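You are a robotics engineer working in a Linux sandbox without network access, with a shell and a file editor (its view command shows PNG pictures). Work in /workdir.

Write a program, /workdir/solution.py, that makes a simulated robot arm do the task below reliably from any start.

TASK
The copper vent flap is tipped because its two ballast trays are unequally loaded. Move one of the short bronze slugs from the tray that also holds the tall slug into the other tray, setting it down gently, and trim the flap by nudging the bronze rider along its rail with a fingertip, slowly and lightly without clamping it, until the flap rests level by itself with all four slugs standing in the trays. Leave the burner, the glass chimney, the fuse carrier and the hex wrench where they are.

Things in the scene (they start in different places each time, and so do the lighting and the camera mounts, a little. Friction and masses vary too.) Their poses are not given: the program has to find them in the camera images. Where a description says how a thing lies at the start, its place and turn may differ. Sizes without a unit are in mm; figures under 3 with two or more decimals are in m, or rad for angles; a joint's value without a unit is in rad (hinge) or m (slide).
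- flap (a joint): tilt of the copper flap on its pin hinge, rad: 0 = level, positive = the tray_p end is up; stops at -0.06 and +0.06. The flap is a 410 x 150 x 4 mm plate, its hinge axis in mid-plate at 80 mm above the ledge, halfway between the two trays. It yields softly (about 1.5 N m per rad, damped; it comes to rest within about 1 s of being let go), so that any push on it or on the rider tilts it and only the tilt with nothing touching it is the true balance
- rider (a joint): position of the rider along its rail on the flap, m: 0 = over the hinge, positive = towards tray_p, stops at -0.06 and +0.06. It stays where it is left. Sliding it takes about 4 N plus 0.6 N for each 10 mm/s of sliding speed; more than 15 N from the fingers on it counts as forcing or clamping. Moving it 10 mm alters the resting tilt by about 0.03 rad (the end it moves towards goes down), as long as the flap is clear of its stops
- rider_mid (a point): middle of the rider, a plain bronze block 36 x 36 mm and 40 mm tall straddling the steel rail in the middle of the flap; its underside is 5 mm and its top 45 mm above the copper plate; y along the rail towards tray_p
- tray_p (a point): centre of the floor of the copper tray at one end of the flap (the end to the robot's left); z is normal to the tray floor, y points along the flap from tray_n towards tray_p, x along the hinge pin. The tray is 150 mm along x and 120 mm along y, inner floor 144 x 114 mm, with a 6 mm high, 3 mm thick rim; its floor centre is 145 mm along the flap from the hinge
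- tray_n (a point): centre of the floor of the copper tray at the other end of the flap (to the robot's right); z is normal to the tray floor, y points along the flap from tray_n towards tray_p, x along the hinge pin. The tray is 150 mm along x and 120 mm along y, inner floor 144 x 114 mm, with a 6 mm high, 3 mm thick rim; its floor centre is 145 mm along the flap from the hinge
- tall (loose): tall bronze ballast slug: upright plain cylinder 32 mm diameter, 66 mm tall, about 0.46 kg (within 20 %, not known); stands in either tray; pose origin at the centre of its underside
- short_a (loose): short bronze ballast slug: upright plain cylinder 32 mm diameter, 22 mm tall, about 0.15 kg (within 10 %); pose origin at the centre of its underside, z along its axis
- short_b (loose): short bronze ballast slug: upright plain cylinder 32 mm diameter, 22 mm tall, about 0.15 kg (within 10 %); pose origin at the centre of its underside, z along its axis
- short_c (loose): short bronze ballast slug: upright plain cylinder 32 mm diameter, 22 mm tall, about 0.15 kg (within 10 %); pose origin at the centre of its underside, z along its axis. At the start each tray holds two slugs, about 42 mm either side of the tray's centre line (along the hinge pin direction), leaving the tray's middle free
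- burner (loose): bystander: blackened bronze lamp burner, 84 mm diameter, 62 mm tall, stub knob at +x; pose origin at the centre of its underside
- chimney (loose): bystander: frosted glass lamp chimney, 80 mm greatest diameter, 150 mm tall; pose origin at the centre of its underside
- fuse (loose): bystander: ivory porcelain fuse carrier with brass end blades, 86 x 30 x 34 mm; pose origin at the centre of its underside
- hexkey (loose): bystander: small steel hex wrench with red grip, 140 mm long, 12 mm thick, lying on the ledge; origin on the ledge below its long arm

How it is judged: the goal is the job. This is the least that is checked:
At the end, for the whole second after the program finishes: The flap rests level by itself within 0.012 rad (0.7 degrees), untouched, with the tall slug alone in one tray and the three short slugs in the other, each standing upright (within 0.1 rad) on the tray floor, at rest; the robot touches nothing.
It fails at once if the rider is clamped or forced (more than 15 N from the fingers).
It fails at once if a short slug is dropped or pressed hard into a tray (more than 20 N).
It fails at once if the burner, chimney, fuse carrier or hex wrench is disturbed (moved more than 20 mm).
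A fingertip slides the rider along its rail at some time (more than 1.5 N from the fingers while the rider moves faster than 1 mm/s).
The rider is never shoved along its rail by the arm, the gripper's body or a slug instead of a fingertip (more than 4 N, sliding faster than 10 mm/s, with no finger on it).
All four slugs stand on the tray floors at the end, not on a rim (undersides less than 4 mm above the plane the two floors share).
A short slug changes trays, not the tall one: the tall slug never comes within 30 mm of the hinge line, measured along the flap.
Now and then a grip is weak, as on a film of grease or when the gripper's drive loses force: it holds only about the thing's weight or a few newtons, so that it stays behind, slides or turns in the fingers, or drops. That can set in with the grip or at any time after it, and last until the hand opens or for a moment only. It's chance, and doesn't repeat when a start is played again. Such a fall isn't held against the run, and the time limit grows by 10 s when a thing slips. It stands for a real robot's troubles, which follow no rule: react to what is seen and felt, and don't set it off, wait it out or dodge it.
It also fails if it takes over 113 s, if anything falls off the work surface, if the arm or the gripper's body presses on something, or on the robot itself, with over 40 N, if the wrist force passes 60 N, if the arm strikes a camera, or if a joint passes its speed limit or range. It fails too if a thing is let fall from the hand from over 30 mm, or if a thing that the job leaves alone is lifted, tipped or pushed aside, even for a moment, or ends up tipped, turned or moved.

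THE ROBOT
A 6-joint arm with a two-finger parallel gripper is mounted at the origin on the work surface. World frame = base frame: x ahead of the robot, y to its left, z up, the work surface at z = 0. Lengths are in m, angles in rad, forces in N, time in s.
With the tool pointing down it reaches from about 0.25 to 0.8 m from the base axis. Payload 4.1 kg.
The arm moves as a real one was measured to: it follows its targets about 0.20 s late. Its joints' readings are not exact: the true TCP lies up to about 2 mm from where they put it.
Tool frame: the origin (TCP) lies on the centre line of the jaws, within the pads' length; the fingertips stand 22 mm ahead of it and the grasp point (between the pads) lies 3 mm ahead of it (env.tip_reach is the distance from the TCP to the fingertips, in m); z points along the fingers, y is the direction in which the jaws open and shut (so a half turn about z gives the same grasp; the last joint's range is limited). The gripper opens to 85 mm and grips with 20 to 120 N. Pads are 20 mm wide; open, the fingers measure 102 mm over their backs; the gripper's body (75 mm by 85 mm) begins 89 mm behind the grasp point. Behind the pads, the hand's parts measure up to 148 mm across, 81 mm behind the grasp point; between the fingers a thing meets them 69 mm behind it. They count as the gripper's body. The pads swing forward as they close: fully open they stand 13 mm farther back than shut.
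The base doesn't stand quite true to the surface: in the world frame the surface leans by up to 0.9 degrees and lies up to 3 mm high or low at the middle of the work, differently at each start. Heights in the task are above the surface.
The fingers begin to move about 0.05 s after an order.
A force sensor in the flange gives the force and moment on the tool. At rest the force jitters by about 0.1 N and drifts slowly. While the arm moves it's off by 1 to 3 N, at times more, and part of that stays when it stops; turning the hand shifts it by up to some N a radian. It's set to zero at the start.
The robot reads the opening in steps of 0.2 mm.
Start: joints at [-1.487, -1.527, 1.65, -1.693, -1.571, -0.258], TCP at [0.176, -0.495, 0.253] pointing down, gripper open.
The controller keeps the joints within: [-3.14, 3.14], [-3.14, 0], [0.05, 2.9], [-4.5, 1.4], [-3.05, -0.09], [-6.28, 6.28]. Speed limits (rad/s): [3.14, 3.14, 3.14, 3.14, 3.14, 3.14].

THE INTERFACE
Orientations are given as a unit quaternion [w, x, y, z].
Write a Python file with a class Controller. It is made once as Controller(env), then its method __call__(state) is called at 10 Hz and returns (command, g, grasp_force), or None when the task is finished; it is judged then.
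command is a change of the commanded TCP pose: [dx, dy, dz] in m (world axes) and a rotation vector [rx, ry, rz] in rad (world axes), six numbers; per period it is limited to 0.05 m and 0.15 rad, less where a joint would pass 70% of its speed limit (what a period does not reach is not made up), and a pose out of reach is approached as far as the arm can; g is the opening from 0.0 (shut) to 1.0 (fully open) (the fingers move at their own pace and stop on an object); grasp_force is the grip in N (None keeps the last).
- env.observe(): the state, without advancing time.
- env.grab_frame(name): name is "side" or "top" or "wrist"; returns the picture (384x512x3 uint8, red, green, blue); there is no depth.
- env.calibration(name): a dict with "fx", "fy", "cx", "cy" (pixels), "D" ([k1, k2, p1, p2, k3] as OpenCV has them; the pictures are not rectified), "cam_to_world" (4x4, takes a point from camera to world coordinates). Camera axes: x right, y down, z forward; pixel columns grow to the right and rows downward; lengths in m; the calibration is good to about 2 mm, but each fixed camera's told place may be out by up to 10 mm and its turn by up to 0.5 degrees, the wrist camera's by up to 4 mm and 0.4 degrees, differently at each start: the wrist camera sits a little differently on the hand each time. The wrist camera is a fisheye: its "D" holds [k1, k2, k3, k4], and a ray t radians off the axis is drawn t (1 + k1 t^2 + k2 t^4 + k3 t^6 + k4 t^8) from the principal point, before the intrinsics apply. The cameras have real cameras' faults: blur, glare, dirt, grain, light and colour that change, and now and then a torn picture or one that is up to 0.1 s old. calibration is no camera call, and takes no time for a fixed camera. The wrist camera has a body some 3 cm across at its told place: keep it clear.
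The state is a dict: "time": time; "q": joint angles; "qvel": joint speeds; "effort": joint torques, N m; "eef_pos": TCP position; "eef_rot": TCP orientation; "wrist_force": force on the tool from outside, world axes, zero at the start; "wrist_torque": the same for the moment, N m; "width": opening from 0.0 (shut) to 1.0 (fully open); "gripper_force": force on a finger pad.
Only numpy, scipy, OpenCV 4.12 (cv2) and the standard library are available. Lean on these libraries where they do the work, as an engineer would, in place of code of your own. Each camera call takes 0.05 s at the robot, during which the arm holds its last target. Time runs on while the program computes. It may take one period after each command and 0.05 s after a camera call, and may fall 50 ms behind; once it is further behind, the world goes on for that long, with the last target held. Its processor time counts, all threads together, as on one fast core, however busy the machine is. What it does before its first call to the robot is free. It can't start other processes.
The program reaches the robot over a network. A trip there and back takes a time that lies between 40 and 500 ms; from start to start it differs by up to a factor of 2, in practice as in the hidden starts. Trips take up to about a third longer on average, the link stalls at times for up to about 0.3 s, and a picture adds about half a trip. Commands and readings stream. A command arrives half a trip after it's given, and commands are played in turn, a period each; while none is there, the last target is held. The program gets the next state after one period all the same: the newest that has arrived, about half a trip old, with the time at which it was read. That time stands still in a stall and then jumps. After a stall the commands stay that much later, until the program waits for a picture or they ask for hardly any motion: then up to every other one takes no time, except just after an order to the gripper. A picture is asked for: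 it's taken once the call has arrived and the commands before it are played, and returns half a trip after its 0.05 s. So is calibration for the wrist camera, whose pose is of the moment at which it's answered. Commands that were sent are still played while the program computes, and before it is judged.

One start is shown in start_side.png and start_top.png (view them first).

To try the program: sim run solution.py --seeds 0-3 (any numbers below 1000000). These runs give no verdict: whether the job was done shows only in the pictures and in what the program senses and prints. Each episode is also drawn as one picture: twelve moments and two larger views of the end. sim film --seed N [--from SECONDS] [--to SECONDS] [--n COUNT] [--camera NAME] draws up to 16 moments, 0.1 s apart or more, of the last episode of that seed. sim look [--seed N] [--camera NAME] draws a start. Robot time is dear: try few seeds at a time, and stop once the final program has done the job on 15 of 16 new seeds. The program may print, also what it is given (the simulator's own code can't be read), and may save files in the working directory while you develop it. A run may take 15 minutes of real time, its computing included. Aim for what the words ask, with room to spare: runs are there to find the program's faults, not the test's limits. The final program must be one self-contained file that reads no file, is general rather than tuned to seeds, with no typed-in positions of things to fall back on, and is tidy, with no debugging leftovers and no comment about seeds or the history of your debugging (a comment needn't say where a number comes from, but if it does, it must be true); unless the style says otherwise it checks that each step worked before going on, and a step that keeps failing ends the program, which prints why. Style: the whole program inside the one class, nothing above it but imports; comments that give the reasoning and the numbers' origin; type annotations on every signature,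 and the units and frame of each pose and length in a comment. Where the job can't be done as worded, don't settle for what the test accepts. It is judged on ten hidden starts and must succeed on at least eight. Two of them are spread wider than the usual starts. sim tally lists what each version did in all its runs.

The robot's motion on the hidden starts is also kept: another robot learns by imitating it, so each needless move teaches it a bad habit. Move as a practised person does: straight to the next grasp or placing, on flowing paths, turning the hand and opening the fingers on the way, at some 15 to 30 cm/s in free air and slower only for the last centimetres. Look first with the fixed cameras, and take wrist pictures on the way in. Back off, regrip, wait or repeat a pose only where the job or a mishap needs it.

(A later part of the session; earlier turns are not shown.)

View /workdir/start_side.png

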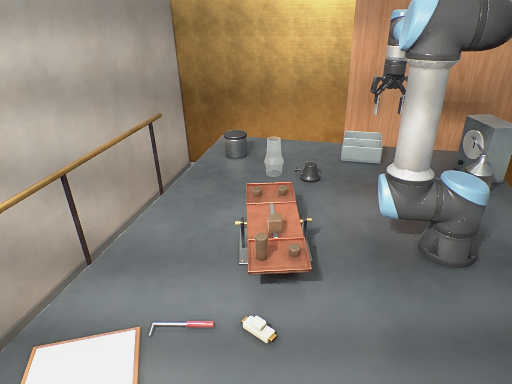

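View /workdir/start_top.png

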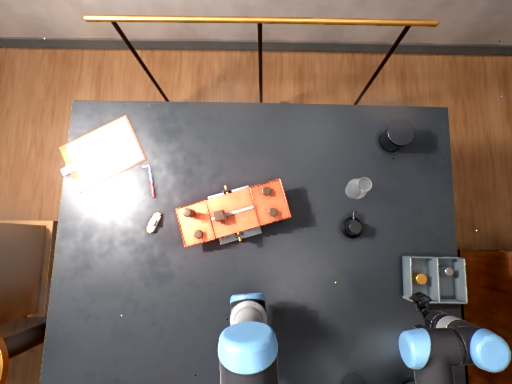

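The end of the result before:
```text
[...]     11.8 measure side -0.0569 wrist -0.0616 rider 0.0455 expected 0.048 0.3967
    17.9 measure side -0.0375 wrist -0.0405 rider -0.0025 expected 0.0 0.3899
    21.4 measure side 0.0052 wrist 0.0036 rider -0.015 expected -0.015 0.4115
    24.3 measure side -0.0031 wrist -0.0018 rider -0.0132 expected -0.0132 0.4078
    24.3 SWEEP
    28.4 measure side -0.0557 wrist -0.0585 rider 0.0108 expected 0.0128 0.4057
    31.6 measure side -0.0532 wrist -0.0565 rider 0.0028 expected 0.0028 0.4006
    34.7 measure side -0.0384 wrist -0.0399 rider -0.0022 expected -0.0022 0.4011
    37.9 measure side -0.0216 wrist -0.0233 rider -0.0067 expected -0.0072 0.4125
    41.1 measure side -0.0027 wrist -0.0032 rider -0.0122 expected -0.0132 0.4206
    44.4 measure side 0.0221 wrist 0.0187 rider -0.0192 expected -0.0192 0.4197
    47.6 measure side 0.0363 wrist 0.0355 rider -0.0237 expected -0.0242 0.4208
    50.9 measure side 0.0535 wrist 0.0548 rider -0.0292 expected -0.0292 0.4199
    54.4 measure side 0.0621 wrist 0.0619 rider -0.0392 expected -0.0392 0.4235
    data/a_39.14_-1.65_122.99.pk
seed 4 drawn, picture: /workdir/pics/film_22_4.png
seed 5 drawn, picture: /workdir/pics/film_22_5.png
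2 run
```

View /workdir/pics/film_22_4.png

```bash
cd /workdir; cat > tr.py <<'E'
import pickle,sys,numpy as np
np.set_printoptions(precision=1,suppress=True,linewidth=200)
d=pickle.load(open(sys.argv[1],'rb'));S=np.linalg.inv(d['stand'])
for s,(T,g) in zip(d['states'],d['cmds']):
    if float(sys.argv[2])<=s['time']<=float(sys.argv[3]): print('%.2f'%s['time'],(S[:3,:3]@s['eef_pos']+S[:3,3])*1000,(S@T)[:3,3]*1000,'F',S[:3,:3]@s['wrist_force'],'w %.1f/%.0f gf %.1f'%(s['width']*85,g*1000,s['gripper_force']))
E
python3 tr.py data/a_39.19*.pk 4.3 26; sim film --seed 4 --from 6 --to 18 --camera wrist
```

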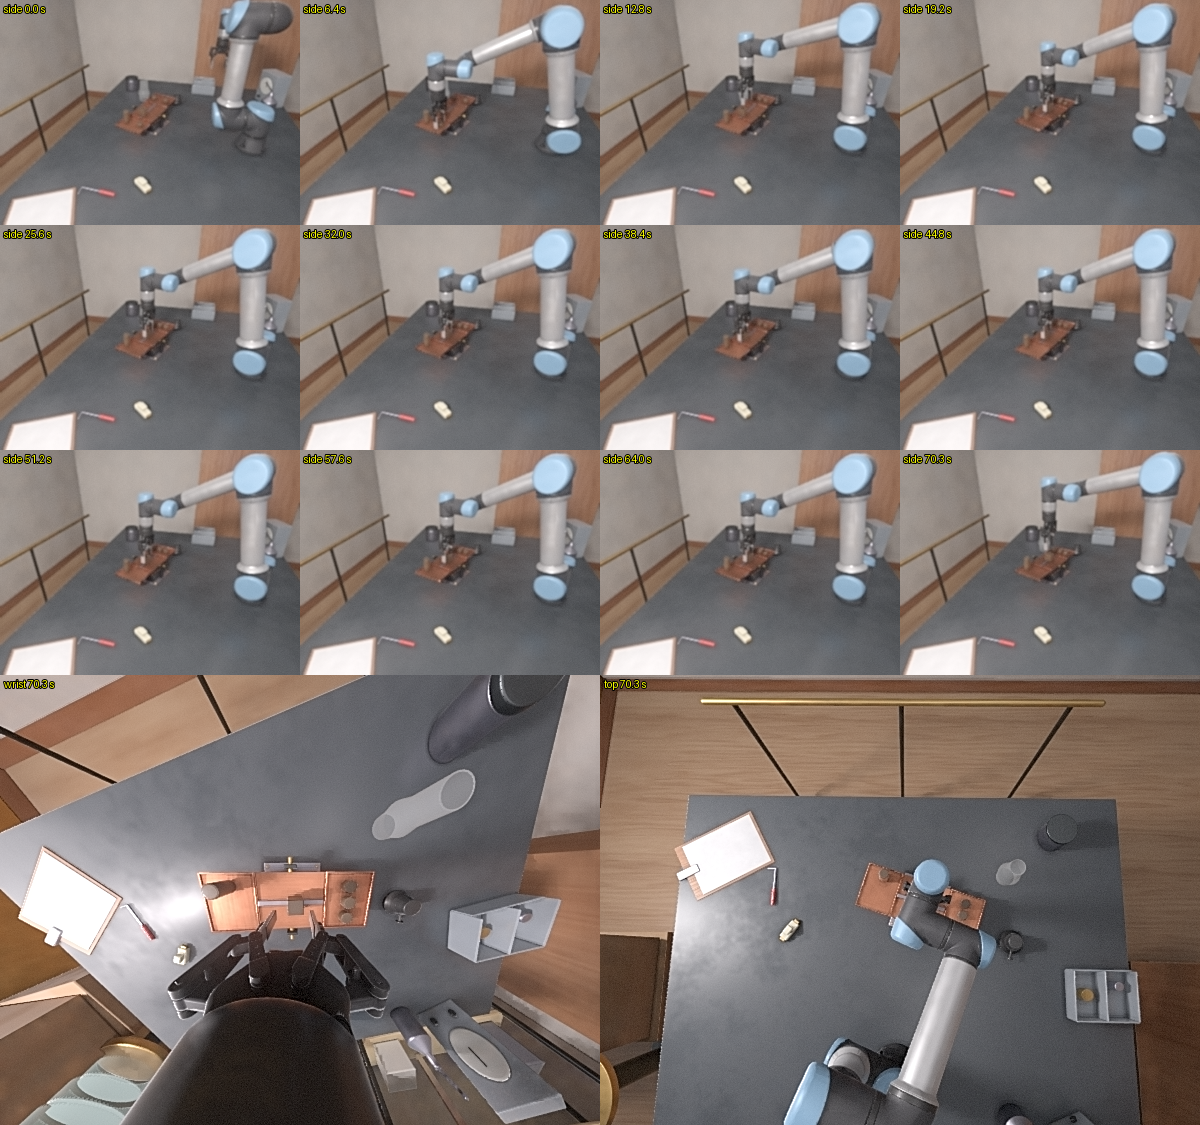

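```text
4.34 [-52.6 125.9 114. ] [-45.  154.5 110.3] F [ 3.9  0.5 -1. ] w 56.1/56 gf 0.0
4.94 [-45.2 154.3 111.6] [-44.5 154.2 105.3] F [ 4.  -0.2  0.6] w 56.1/56 gf 0.0
5.01 [-45.1 154.4 111.6] [-43.5 153.5  95.3] F [3.5 0.2 0.3] w 56.1/56 gf 0.0
5.15 [-45.1 154.6 111.5] [-42.1 152.6  81.5] F [3.5 0.3 0.4] w 56.1/56 gf 0.0
5.23 [-45.1 154.6 111.3] [-40.7 151.7  66.9] F [ 4.2 -0.5  0.1] w 56.1/56 gf 0.0
5.34 [-44.8 154.4 109.3] [-39.5 150.9  53.9] F [ 3.5 -0.5  0.7] w 56.1/56 gf 0.0
5.44 [-44.3 154.1 104.4] [-38.8 150.3  43.6] F [3.  0.4 0.8] w 56.1/56 gf 0.0
5.55 [-43.2 153.6  95.2] [-38.4 149.9  36. ] F [3.3 0.3 0.8] w 56.1/56 gf 0.0
5.64 [-42.1 152.9  84.4] [-38.4 149.6  30.5] F [3.9 1.1 1.2] w 56.1/56 gf 0.0
5.73 [-41.  152.1  72.5] [-38.4 149.4  26.7] F [ 4.6 -0.2  1.3] w 56.1/56 gf 0.0
5.83 [-39.9 151.3  59.9] [-38.4 149.3  24.8] F [ 4.2 -0.8  0.7] w 56.1/56 gf 0.0
5.95 [-39.1 150.6  47.8] [-38.4 149.3  24.3] F [ 3.5 -0.9 -0.2] w 56.1/56 gf 0.0
6.05 [-38.7 150.1  39.7] [-38.4 149.3  24.3] F [ 4.6  0.6 -0.2] w 56.1/56 gf 0.0
6.15 [-38.5 149.7  33.4] [-38.4 149.3  24.3] F [ 4.2 -0.1 -0.6] w 56.1/0 gf 0.0
6.24 [-38.4 149.5  29.4] [-38.4 149.3  24.3] F [3.8 0.2 1.2] w 56.1/0 gf 0.0
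6.35 [-38.4 149.4  26.4] [-38.4 149.3  24.3] F [ 3.5 -1.5  0.9] w 56.1/0 gf 0.0
6.44 [-38.4 149.3  25.2] [-38.4 149.3  24.3] F [ 3.6 -0.6  0.9] w 56.1/0 gf 0.0
6.53 [-38.4 149.3  24.7] [-38.4 149.3  24.3] F [ 3.8 -0.5  0.8] w 43.8/0 gf 0.0
6.62 [-38.4 149.3  24.5] [-38.4 149.3  24.3] F [3.1 4.9 3.6] w 31.4/0 gf 3.4
6.75 [-38.1 149.4  24.9] [-38.4 149.3  25.1] F [ 2.9 -0.4  7.2] w 28.6/0 gf 41.0
6.85 [-38.1 149.4  24.9] [-38.4 149.5  28.3] F [ 2.6 -0.4  7.6] w 28.6/0 gf 41.0
6.95 [-38.1 149.4  24.9] [-38.6 148.7  34.4] F [ 2.9 -0.5  7.7] w 28.6/0 gf 41.0
7.03 [-38.1 149.4  24.9] [-39.4 144.5  41.9] F [ 2.6 -0.7  7.7] w 28.6/0 gf 41.0
7.14 [-38.1 149.4  24.9] [-41.2 134.6  48.9] F [ 4.2 -0.1  4.6] w 28.6/0 gf 40.9
7.25 [-38.5 149.3  25.3] [-43.8 119.5  54.5] F [ 4.2 -0.2 -1.2] w 28.6/0 gf 40.3
7.35 [-38.5 149.2  27.7] [-46.3 101.3  58.8] F [ 4.2  0.4 -1.6] w 28.6/0 gf 40.3
7.44 [-38.7 148.4  31.9] [-47.9  81.9  61.8] F [ 3.3  0.1 -2.4] w 28.6/0 gf 40.3
7.54 [-39.3 145.1  38.1] [-48.5  61.6  63.7] F [ 4.5  0.9 -1.7] w 28.6/0 gf 40.3
7.65 [-40.8 136.8  45.1] [-48.6  40.8  64.8] F [ 3.5  2.1 -1.2] w 28.6/0 gf 40.3
7.75 [-42.6 124.4  51.1] [-48.5  19.9  65.8] F [ 4.5  1.4 -1.6] w 28.6/0 gf 40.3
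7.84 [-44.5 109.9  55.6] [-48.4  -1.   66.8] F [ 4.1  0.9 -1.5] w 28.6/0 gf 40.3
7.94 [-46.2  91.9  59.4] [-48.3 -21.9  67.8] F [ 3.3  1.9 -1.7] w 28.6/0 gf 40.3
8.02 [-47.   77.5  61.5] [-48.  -42.5  68.7] F [ 2.7  0.1 -0.4] w 28.6/0 gf 40.3
8.15 [-47.7  50.7  63.9] [-46.4 -61.9  69.5] F [ 4.3 -0.8 -0.6] w 28.6/0 gf 40.3
8.24 [-47.8  31.8  65. ] [-42.2 -78.9  70. ] F [ 4.2  0.5 -1. ] w 28.6/0 gf 40.3
8.35 [-47.8   9.3  66.2] [-35.2 -93.1  70.2] F [ 3.7  1.3 -1.5] w 28.6/0 gf 40.3
8.44 [-47.7  -9.7  67.2] [ -26.5 -105.7   70.1] F [ 2.3  0.4 -1.8] w 28.6/0 gf 40.3
8.55 [-47.3 -31.9  68.1] [ -17.3 -117.8   70. ] F [ 3.  -0.3 -2.2] w 28.6/0 gf 40.3
8.64 [-46.1 -49.8  68.9] [  -8.9 -128.9   69.8] F [ 4.6 -0.5 -2.1] w 28.6/0 gf 40.3
8.74 [-42.9 -67.6  69.5] [  -2.7 -137.    69.8] F [ 3.1  0.1 -2.7] w 28.6/0 gf 40.3
8.85 [-37.1 -84.5  69.9] [   0.3 -141.1   69.7] F [ 2.5  0.8 -1.7] w 28.6/0 gf 40.3
8.95 [-29.7 -98.2  70. ] [   1.1 -142.1   69.7] F [ 4.4  1.3 -1.1] w 28.6/0 gf 40.3
9.05 [ -21.4 -110.9   70. ] [   1.1 -142.1   69.7] F [ 2.4 -0.3 -0.6] w 28.6/0 gf 40.3
9.15 [ -13.4 -122.2   69.9] [   1.1 -142.    67.9] F [ 4.   0.6 -0.1] w 28.6/0 gf 40.3
9.68 [   0.8 -141.8   69.6] [   1.3 -141.7   62.6] F [ 4.2  0.2 -1. ] w 28.6/0 gf 40.3
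9.78 [   0.9 -142.    69.6] [   1.4 -141.5   56. ] F [ 4.2 -0.1 -1.4] w 28.6/0 gf 40.3
9.88 [   1.  -142.    69.6] [   1.5 -141.4   51.1] F [ 4.1 -0.3 -0.9] w 28.6/0 gf 40.3
9.98 [   1.  -142.    68.9] [   1.5 -141.5   48.2] F [ 4.7 -0.6 -1. ] w 28.6/0 gf 40.3
10.08 [   1.1 -142.    66.8] [   1.5 -141.7   45.9] F [ 2.9  0.3 -1.1] w 28.6/0 gf 40.3
10.18 [   1.2 -141.9   62.5] [   1.6 -141.9   43.7] F [ 3.1  0.8 -0.4] w 28.6/0 gf 40.3
10.28 [   1.3 -141.6   57.7] [   1.6 -142.1   41.5] F [ 3.   0.  -0.9] w 28.6/0 gf 40.3
10.38 [   1.4 -141.4   53.1] [   1.6 -142.2   39.9] F [ 3.3  0.  -1.7] w 28.6/0 gf 40.3
10.48 [   1.5 -141.4   49.4] [   1.6 -142.3   39.3] F [ 3.6  0.1 -0.4] w 28.6/0 gf 40.3
10.58 [   1.4 -141.6   46.7] [   1.6 -142.3   39.3] F [ 3.9  0.4 -1.3] w 28.6/0 gf 40.3
10.67 [   1.5 -141.7   44.6] [   1.6 -142.3   39.3] F [ 3.9  0.  -0.8] w 28.6/0 gf 40.3
10.78 [   1.5 -142.    42.1] [   1.6 -142.3   39.3] F [ 3.5 -0.4 -1.5] w 28.6/56 gf 40.3
10.87 [   1.4 -142.1   40.8] [   1.6 -142.3   39.3] F [ 3.1  0.3 -0.4] w 28.6/56 gf 40.3
10.98 [   1.5 -142.2   39.7] [   1.6 -142.3   39.3] F [ 3.9  0.9 -0.8] w 28.6/56 gf 40.3
11.07 [   1.5 -142.2   39.4] [   1.6 -142.3   40.5] F [ 3.9  0.6 -0.5] w 28.6/60 gf 40.3
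11.18 [   1.5 -142.2   39.3] [   1.5 -142.3   45.5] F [3.9 0.5 1.1] w 43.3/60 gf 0.0
11.28 [   1.6 -142.2   39.3] [   1.5 -141.9   55.1] F [3.4 0.5 1.2] w 55.7/60 gf 0.0
11.38 [   1.6 -142.3   39.3] [   1.5 -138.9   66.6] F [3.3 0.7 1.2] w 56.1/60 gf 0.0
11.47 [   1.5 -142.2   39.5] [   1.5 -130.5   75.4] F [3.6 0.4 1.4] w 60.0/60 gf 0.0
11.58 [   1.5 -142.2   41.2] [   1.6 -115.9   79.9] F [ 3.5  0.3 -0.5] w 60.0/60 gf 0.0
11.68 [   1.5 -142.1   45.7] [  1.6 -97.3  81.5] F [ 4.1  0.  -0.5] w 60.0/60 gf 0.0
11.78 [   1.6 -141.2   53.5] [  1.7 -77.4  82.2] F [ 4.  -0.2 -0.4] w 60.0/60 gf 0.0
11.88 [   1.7 -138.    62.9] [  1.8 -57.5  83. ] F [ 2.2 -1.4  1.1] w 60.0/60 gf 0.0
11.98 [   1.8 -130.5   71.1] [  1.8 -37.7  83.7] F [ 4.7 -1.   0.9] w 60.0/60 gf 0.0
12.07 [   1.9 -120.5   75.9] [  1.9 -17.8  84.5] F [ 3.7 -0.6 -0.2] w 60.0/60 gf 0.0
12.18 [   2.  -103.2   79.7] [ 1.9  2.1 85.2] F [ 4.  -0.1  0.7] w 60.0/60 gf 0.0
12.28 [  2.1 -85.8  81.3] [ 2.  20.3 85.9] F [ 4.  -0.9 -0. ] w 60.0/60 gf 0.0
12.38 [  2.2 -68.6  82.3] [ 2.  33.5 86.4] F [ 4.3 -0.9  1.3] w 60.0/60 gf 0.0
12.46 [  2.3 -52.4  83.1] [ 2.1 40.1 86.6] F [ 4.5 -0.6 -0.3] w 60.0/60 gf 0.0
12.54 [  2.3 -36.   83.8] [ 2.1 41.8 86.7] F [ 4.3 -1.2 -0.1] w 60.0/60 gf 0.0
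12.68 [ 2.4 -8.3 84.9] [ 2.1 41.8 86.7] F [5.4 0.3 0. ] w 60.0/60 gf 0.0
12.74 [ 2.4  2.6 85.3] [ 2.  42.  86.1] F [ 2.1  0.1 -0.3] w 60.0/60 gf 0.0
13.68 [ 2.1 41.8 86.7] [ 1.9 42.6 83.5] F [3.7 0.2 0.6] w 60.0/60 gf 0.0
13.77 [ 2.1 41.8 86.7] [ 1.7 44.  78.4] F [3.6 0.  0.4] w 60.0/60 gf 0.0
13.86 [ 2.1 41.8 86.7] [ 1.5 45.8 71.3] F [ 4.1 -0.2  0.5] w 60.0/60 gf 0.0
13.98 [ 2.1 41.9 86.4] [ 1.2 47.8 63.6] F [3.9 0.1 1.1] w 60.0/60 gf 0.0
14.07 [ 2.1 42.1 85.5] [ 0.9 49.9 55.9] F [4.4 0.  0.9] w 60.0/60 gf 0.0
14.16 [ 2.  42.7 83.3] [ 0.6 51.7 48.9] F [4.2 0.3 0.4] w 60.0/60 gf 0.0
14.28 [ 1.8 43.8 79.1] [ 0.4 53.  43.7] F [ 3.4 -0.2  0.3] w 60.0/60 gf 0.0
14.37 [ 1.7 45.1 74.2] [ 0.3 53.7 41.2] F [ 4.  -0.1  1.2] w 60.0/60 gf 0.0
14.47 [ 1.4 47.  66.9] [ 0.3 53.9 40.5] F [ 4.  -0.7  1.8] w 60.0/60 gf 0.0
14.57 [ 1.1 48.9 59.7] [ 0.3 52.9 40.5] F [ 3.8 -0.5  1.2] w 60.0/60 gf 0.0
14.68 [ 0.8 50.7 52.8] [ 0.3 50.  40.5] F [3.2 0.3 0.1] w 60.0/60 gf 0.0
14.73 [ 0.7 51.6 49.3] [ 0.3 46.4 40.5] F [ 3.8 -0.  -0.3] w 60.0/60 gf 0.0
14.88 [ 0.4 53.1 43.6] [ 0.3 43.6 40.5] F [ 4.   0.1 -0.4] w 60.0/60 gf 0.0
14.96 [ 0.3 53.4 42. ] [ 0.3 41.5 40.5] F [ 4.2 -0.8  0.1] w 60.0/60 gf 0.0
15.07 [ 0.3 52.7 41. ] [ 0.3 39.6 40.5] F [ 4.  -0.7  0.2] w 60.0/60 gf 0.0
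15.18 [ 0.3 50.7 40.7] [ 0.3 37.6 40.5] F [ 3.9  0.3 -0.2] w 60.0/60 gf 0.0
15.24 [ 0.3 48.9 40.6] [ 0.3 35.6 40.5] F [ 4.2 -0.2 -0.4] w 60.0/60 gf 0.0
15.38 [ 0.3 45.2 40.5] [ 0.3 33.7 40.5] F [ 3.8 -0.   1. ] w 60.0/60 gf 0.0
15.47 [ 0.3 43.  40.5] [ 0.3 31.7 40.4] F [3.7 5.8 1.2] w 60.0/60 gf 2.5
15.55 [ 0.4 41.8 40.6] [ 0.3 29.7 40.4] F [3.7 5.4 2.4] w 60.0/60 gf 2.8
15.67 [ 0.4 39.4 40.7] [ 0.4 27.7 40.4] F [3.7 5.9 2.6] w 60.0/60 gf 2.8
15.78 [ 0.4 37.3 40.7] [ 0.4 25.8 40.4] F [3.  5.9 3.5] w 60.0/60 gf 2.8
15.88 [ 0.4 35.3 40.7] [ 0.4 23.8 40.4] F [2.6 5.5 5. ] w 60.0/60 gf 2.8
15.97 [ 0.4 33.5 40.8] [ 0.4 21.8 40.4] F [1.3 6.3 4.6] w 60.0/60 gf 2.9
16.07 [ 0.4 31.4 40.8] [ 0.4 19.9 40.4] F [1.4 5.4 5.5] w 60.0/60 gf 2.9
16.16 [ 0.4 29.8 40.8] [ 0.4 17.9 40.4] F [1.4 5.9 5.4] w 60.0/60 gf 2.9
16.27 [ 0.5 27.5 40.8] [ 0.4 15.9 40.4] F [1.7 5.3 4.7] w 60.0/60 gf 2.9
16.34 [ 0.5 26.2 40.8] [ 0.4 14.  40.4] F [1.8 5.2 5.1] w 60.0/60 gf 2.9
16.48 [ 0.5 23.5 40.8] [ 0.4 12.  40.4] F [2.1 5.8 6.6] w 60.0/60 gf 2.9
16.57 [ 0.5 21.7 40.8] [ 0.4 10.  40.4] F [2.7 6.4 5.5] w 60.0/60 gf 2.9
16.67 [ 0.5 19.8 40.8] [ 0.4  8.  40.4] F [2.9 6.2 6. ] w 60.0/60 gf 2.9
16.77 [ 0.5 17.8 40.8] [ 0.4  6.1 40.4] F [3.3 6.3 5.5] w 60.0/60 gf 2.9
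16.84 [ 0.6 16.3 40.8] [ 0.4  4.1 40.4] F [2.3 5.7 5.6] w 60.0/60 gf 2.9
16.97 [ 0.6 13.8 40.8] [ 0.4  2.1 40.4] F [2.6 5.4 5.9] w 60.0/60 gf 2.8
17.07 [ 0.6 11.8 40.8] [ 0.4  0.2 40.3] F [3.3 6.3 5.7] w 60.0/60 gf 2.7
17.17 [ 0.6  9.8 40.8] [ 0.4 -1.8 40.3] F [2.9 5.4 5.8] w 60.0/60 gf 2.6
17.27 [ 0.6  7.8 40.8] [ 0.4 -3.8 40.3] F [3.5 4.7 4.8] w 60.0/60 gf 2.6
17.37 [ 0.6  5.9 40.8] [ 0.4 -5.7 40.3] F [3.7 5.7 5.2] w 60.0/60 gf 2.5
17.48 [ 0.7  3.7 40.8] [ 0.4 -7.7 40.3] F [4.7 5.4 4.6] w 60.0/60 gf 2.5
17.56 [ 0.6  2.1 40.7] [ 0.4 -9.7 40.3] F [4.3 6.4 4.6] w 60.0/60 gf 2.6
17.68 [ 0.7 -0.2 40.7] [  0.4 -11.6  40.3] F [4.9 5.9 4.9] w 60.0/60 gf 2.6
17.77 [ 0.7 -2.2 40.7] [  0.4 -13.1  40.3] F [4.7 5.7 4.8] w 60.0/60 gf 2.6
17.88 [ 0.7 -4.1 40.7] [  0.4 -13.6  40.3] F [3.  5.3 5. ] w 60.0/60 gf 2.6
17.98 [ 0.7 -6.1 40.7] [  0.4 -13.6  40.3] F [3.4 5.5 5.5] w 60.0/60 gf 2.6
18.07 [ 0.7 -7.9 40.7] [  0.4 -13.6  40.3] F [3.2 5.2 6.1] w 60.0/60 gf 2.6
18.18 [  0.7 -10.   40.7] [  0.4 -12.4  40.3] F [4.1 4.4 5.2] w 60.0/60 gf 2.5
18.27 [  0.7 -11.5  40.7] [ 0.4 -8.9 40.3] F [3.8 4.2 4.3] w 60.0/60 gf 2.3
18.38 [  0.7 -12.5  40.7] [ 0.4 -4.3 40.3] F [4.7 3.8 3.9] w 60.0/60 gf 2.1
18.47 [  0.7 -12.9  40.7] [ 0.4 -0.8 40.3] F [4.4 3.9 4. ] w 60.0/60 gf 2.0
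18.53 [  0.7 -13.   40.6] [ 0.4  0.4 40.3] F [4.9 3.2 3.8] w 60.0/60 gf 1.8
18.68 [  0.5 -12.2  40.4] [ 0.4  0.4 40.3] F [ 3.4 -0.6  0. ] w 60.0/60 gf 0.0
18.77 [ 0.5 -9.8 40.3] [ 0.4  0.4 40.3] F [ 4.  -0.5  0.3] w 60.0/60 gf 0.0
18.88 [ 0.4 -6.3 40.3] [ 0.4  0.4 40.3] F [ 4.  -1.   0.8] w 60.0/60 gf 0.0
18.96 [ 0.4 -3.5 40.3] [ 0.4  0.4 40.3] F [ 4.1 -0.7 -0. ] w 60.0/60 gf 0.0
19.07 [ 0.4 -1.  40.4] [ 0.4  0.4 40.3] F [ 3.6 -0.3  0.1] w 60.0/60 gf 0.0
19.18 [ 0.4 -0.2 40.3] [ 0.4  0.4 40.3] F [ 3.9 -0.1 -0.4] w 60.0/60 gf 0.0
19.27 [ 0.4  0.2 40.3] [ 0.4  0.4 40.3] F [ 3.8 -0.3 -0.3] w 60.0/60 gf 0.0
19.38 [ 0.4  0.3 40.3] [ 0.4  1.3 40.3] F [ 4.  -0.3 -0.1] w 60.0/60 gf 0.0
20.30 [ 0.4  0.4 40.4] [ 0.3  4.1 40.2] F [ 3.7 -0.3 -0.1] w 60.0/60 gf 0.0
20.40 [ 0.4  0.4 40.4] [ 0.2  7.6 40.1] F [ 3.7 -0.2 -0. ] w 60.0/60 gf 0.0
20.52 [ 0.4  0.4 40.4] [ 0.1 10.4 40. ] F [ 3.8 -0.3 -0.1] w 60.0/60 gf 0.0
20.59 [ 0.4  0.6 40.4] [ 0.1 12.5 40. ] F [ 4.  -0.6  0.1] w 60.0/60 gf 0.0
20.70 [ 0.4  1.5 40.3] [ 0.1 14.4 40. ] F [ 3.6 -0.4 -0.2] w 60.0/60 gf 0.0
20.81 [ 0.3  3.7 40.2] [ 0.1 16.3 40. ] F [ 3.5 -1.5  0.5] w 60.0/60 gf 0.0
20.90 [ 0.2  6.2 40.1] [ 0.1 18.2 40. ] F [ 3.3 -0.8  0.3] w 60.0/60 gf 0.0
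21.02 [ 0.2  9.3 40.1] [ 0.1 20.1 40. ] F [ 3.  -0.4 -0.3] w 60.0/60 gf 0.0
21.09 [ 0.2 10.6 40.1] [ 0.1 21.9 40. ] F [ 1.5 -5.5  3.6] w 60.0/60 gf 2.4
21.21 [ 0.3 12.9 40.3] [ 0.1 23.8 40.1] F [ 2.5 -5.7  4.7] w 60.0/60 gf 2.4
21.27 [ 0.3 14.2 40.4] [ 0.1 25.7 40.1] F [ 2.2 -5.2  5. ] w 60.0/60 gf 2.3
21.41 [ 0.4 16.7 40.4] [ 0.1 27.6 40.1] F [ 3.  -5.2  4.7] w 60.0/60 gf 2.5
21.49 [ 0.4 18.3 40.4] [ 0.1 29.5 40.1] F [ 2.7 -4.9  4.7] w 60.0/60 gf 2.6
21.60 [ 0.4 20.3 40.4] [ 0.1 30.9 40.1] F [ 2.7 -5.6  5.1] w 60.0/60 gf 2.5
21.71 [ 0.4 22.4 40.5] [ 0.1 31.4 40.1] F [ 3.3 -5.   5.7] w 60.0/60 gf 2.5
21.82 [ 0.4 24.4 40.5] [ 0.1 31.4 40.1] F [ 3.  -5.3  5.3] w 60.0/60 gf 2.5
21.92 [ 0.4 26.2 40.5] [ 0.1 31.4 40.1] F [ 3.  -5.6  5.3] w 60.0/60 gf 2.5
22.02 [ 0.4 28.  40.5] [ 0.1 30.2 40.1] F [ 3.9 -3.6  4.8] w 60.0/60 gf 2.4
22.12 [ 0.4 29.4 40.4] [ 0.1 26.7 40.1] F [ 3.8 -4.4  4. ] w 60.0/60 gf 2.2
22.22 [ 0.4 30.3 40.4] [ 0.1 22.1 40. ] F [ 4.3 -3.7  3.7] w 60.0/60 gf 2.0
22.28 [ 0.4 30.6 40.4] [ 0.1 18.6 40. ] F [ 4.2 -3.5  3.5] w 60.0/60 gf 2.0
22.42 [ 0.4 30.6 40.4] [ 0.1 17.4 40. ] F [ 4.2 -2.5  3.6] w 60.0/60 gf 1.5
22.52 [ 0.2 30.  40.2] [ 0.1 17.4 40. ] F [ 4.1  0.4 -0.1] w 60.0/60 gf 0.0
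22.62 [ 0.1 27.5 40.1] [ 0.1 17.4 40. ] F [ 3.9  0.5 -0. ] w 60.0/60 gf 0.0
22.72 [ 0.1 24.  40. ] [ 0.1 17.4 40. ] F [ 3.9 -0.3  0.6] w 60.0/60 gf 0.0
22.82 [ 0.1 20.8 40. ] [ 0.1 17.4 40. ] F [3.7 0.4 0.2] w 60.0/60 gf 0.0
22.92 [ 0.1 18.8 40. ] [ 0.1 17.4 40. ] F [ 4.5  0.2 -0.2] w 60.0/60 gf 0.0
23.02 [ 0.1 17.9 40. ] [ 0.1 17.4 40. ] F [3.9 0.5 0.3] w 60.0/60 gf 0.0
23.07 [ 0.1 17.7 40. ] [ 0.1 17.4 40. ] F [3.9 0.1 0.4] w 60.0/60 gf 0.0
23.19 [ 0.1 17.5 40. ] [ 0.1 16.4 40. ] F [3.9 0.3 0.7] w 60.0/60 gf 0.0
24.11 [ 0.1 17.4 40. ] [ 0.1 13.6 40. ] F [3.9 0.2 0.7] w 60.0/60 gf 0.0
24.21 [ 0.1 17.4 40. ] [ 0.  10.  39.9] F [ 3.7 -0.1  0.8] w 60.0/60 gf 0.0
24.30 [ 0.1 17.4 40. ] [ 0.   7.3 39.9] F [3.6 0.2 0.8] w 60.0/60 gf 0.0
24.42 [ 0.1 17.1 40. ] [ 0.   5.2 39.8] F [3.5 0.3 0.4] w 60.0/60 gf 0.0
24.49 [ 0.1 16.2 40. ] [ 0.   3.3 39.8] F [ 3.8  0.4 -0.4] w 60.0/60 gf 0.0
24.60 [ 0.1 14.2 40. ] [ 0.   1.8 39.8] F [ 3.6  1.1 -0.2] w 60.0/60 gf 0.0
24.71 [ 0.  11.4 39.9] [ 0.   1.3 39.8] F [3.4 1.  0.5] w 60.0/60 gf 0.0
24.81 [ 0.   8.8 39.9] [ 0.   1.3 39.8] F [3.9 0.3 0.2] w 60.0/60 gf 0.0
24.90 [ 0.   6.6 39.9] [ 0.   1.3 39.8] F [ 3.5  0.6 -0.5] w 60.0/60 gf 0.0
25.01 [ 0.   4.7 39.9] [ 0.   2.5 39.8] F [3.  4.5 1.8] w 60.0/60 gf 2.3
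25.11 [ 0.   3.4 40. ] [-0.   6.  39.8] F [3.4 4.5 2.8] w 60.0/60 gf 2.3
25.22 [ 0.   2.5 40. ] [-0.  10.7 39.9] F [3.  4.8 2.7] w 60.0/60 gf 2.2
25.30 [ 0.   2.1 40. ] [-0.  14.2 39.9] F [2.6 4.4 2.2] w 60.0/60 gf 2.1
25.42 [ 0.   2.2 40. ] [-0.  15.3 39.9] F [2.6 3.2 2.2] w 60.0/60 gf 1.6
25.52 [ 0.   2.9 39.9] [-0.  15.3 39.9] F [ 4.  -0.7 -0.9] w 60.0/60 gf 0.0
25.61 [ 0.   5.2 39.9] [-0.  15.3 39.9] F [ 4.3 -0.2 -0.3] w 60.0/60 gf 0.0
25.72 [ 0.   9.  39.9] [-0.  15.3 39.9] F [ 4.1  0.  -0.3] w 60.0/60 gf 0.0
25.82 [ 0.  12.1 39.9] [-0.  15.3 39.9] F [ 4.2 -0.3  0.3] w 60.0/60 gf 0.0
25.92 [-0.  14.  39.9] [-0.  15.3 39.9] F [ 3.8 -0.   0.9] w 60.0/60 gf 0.0
picture: /workdir/pics/part_0_4.png
```

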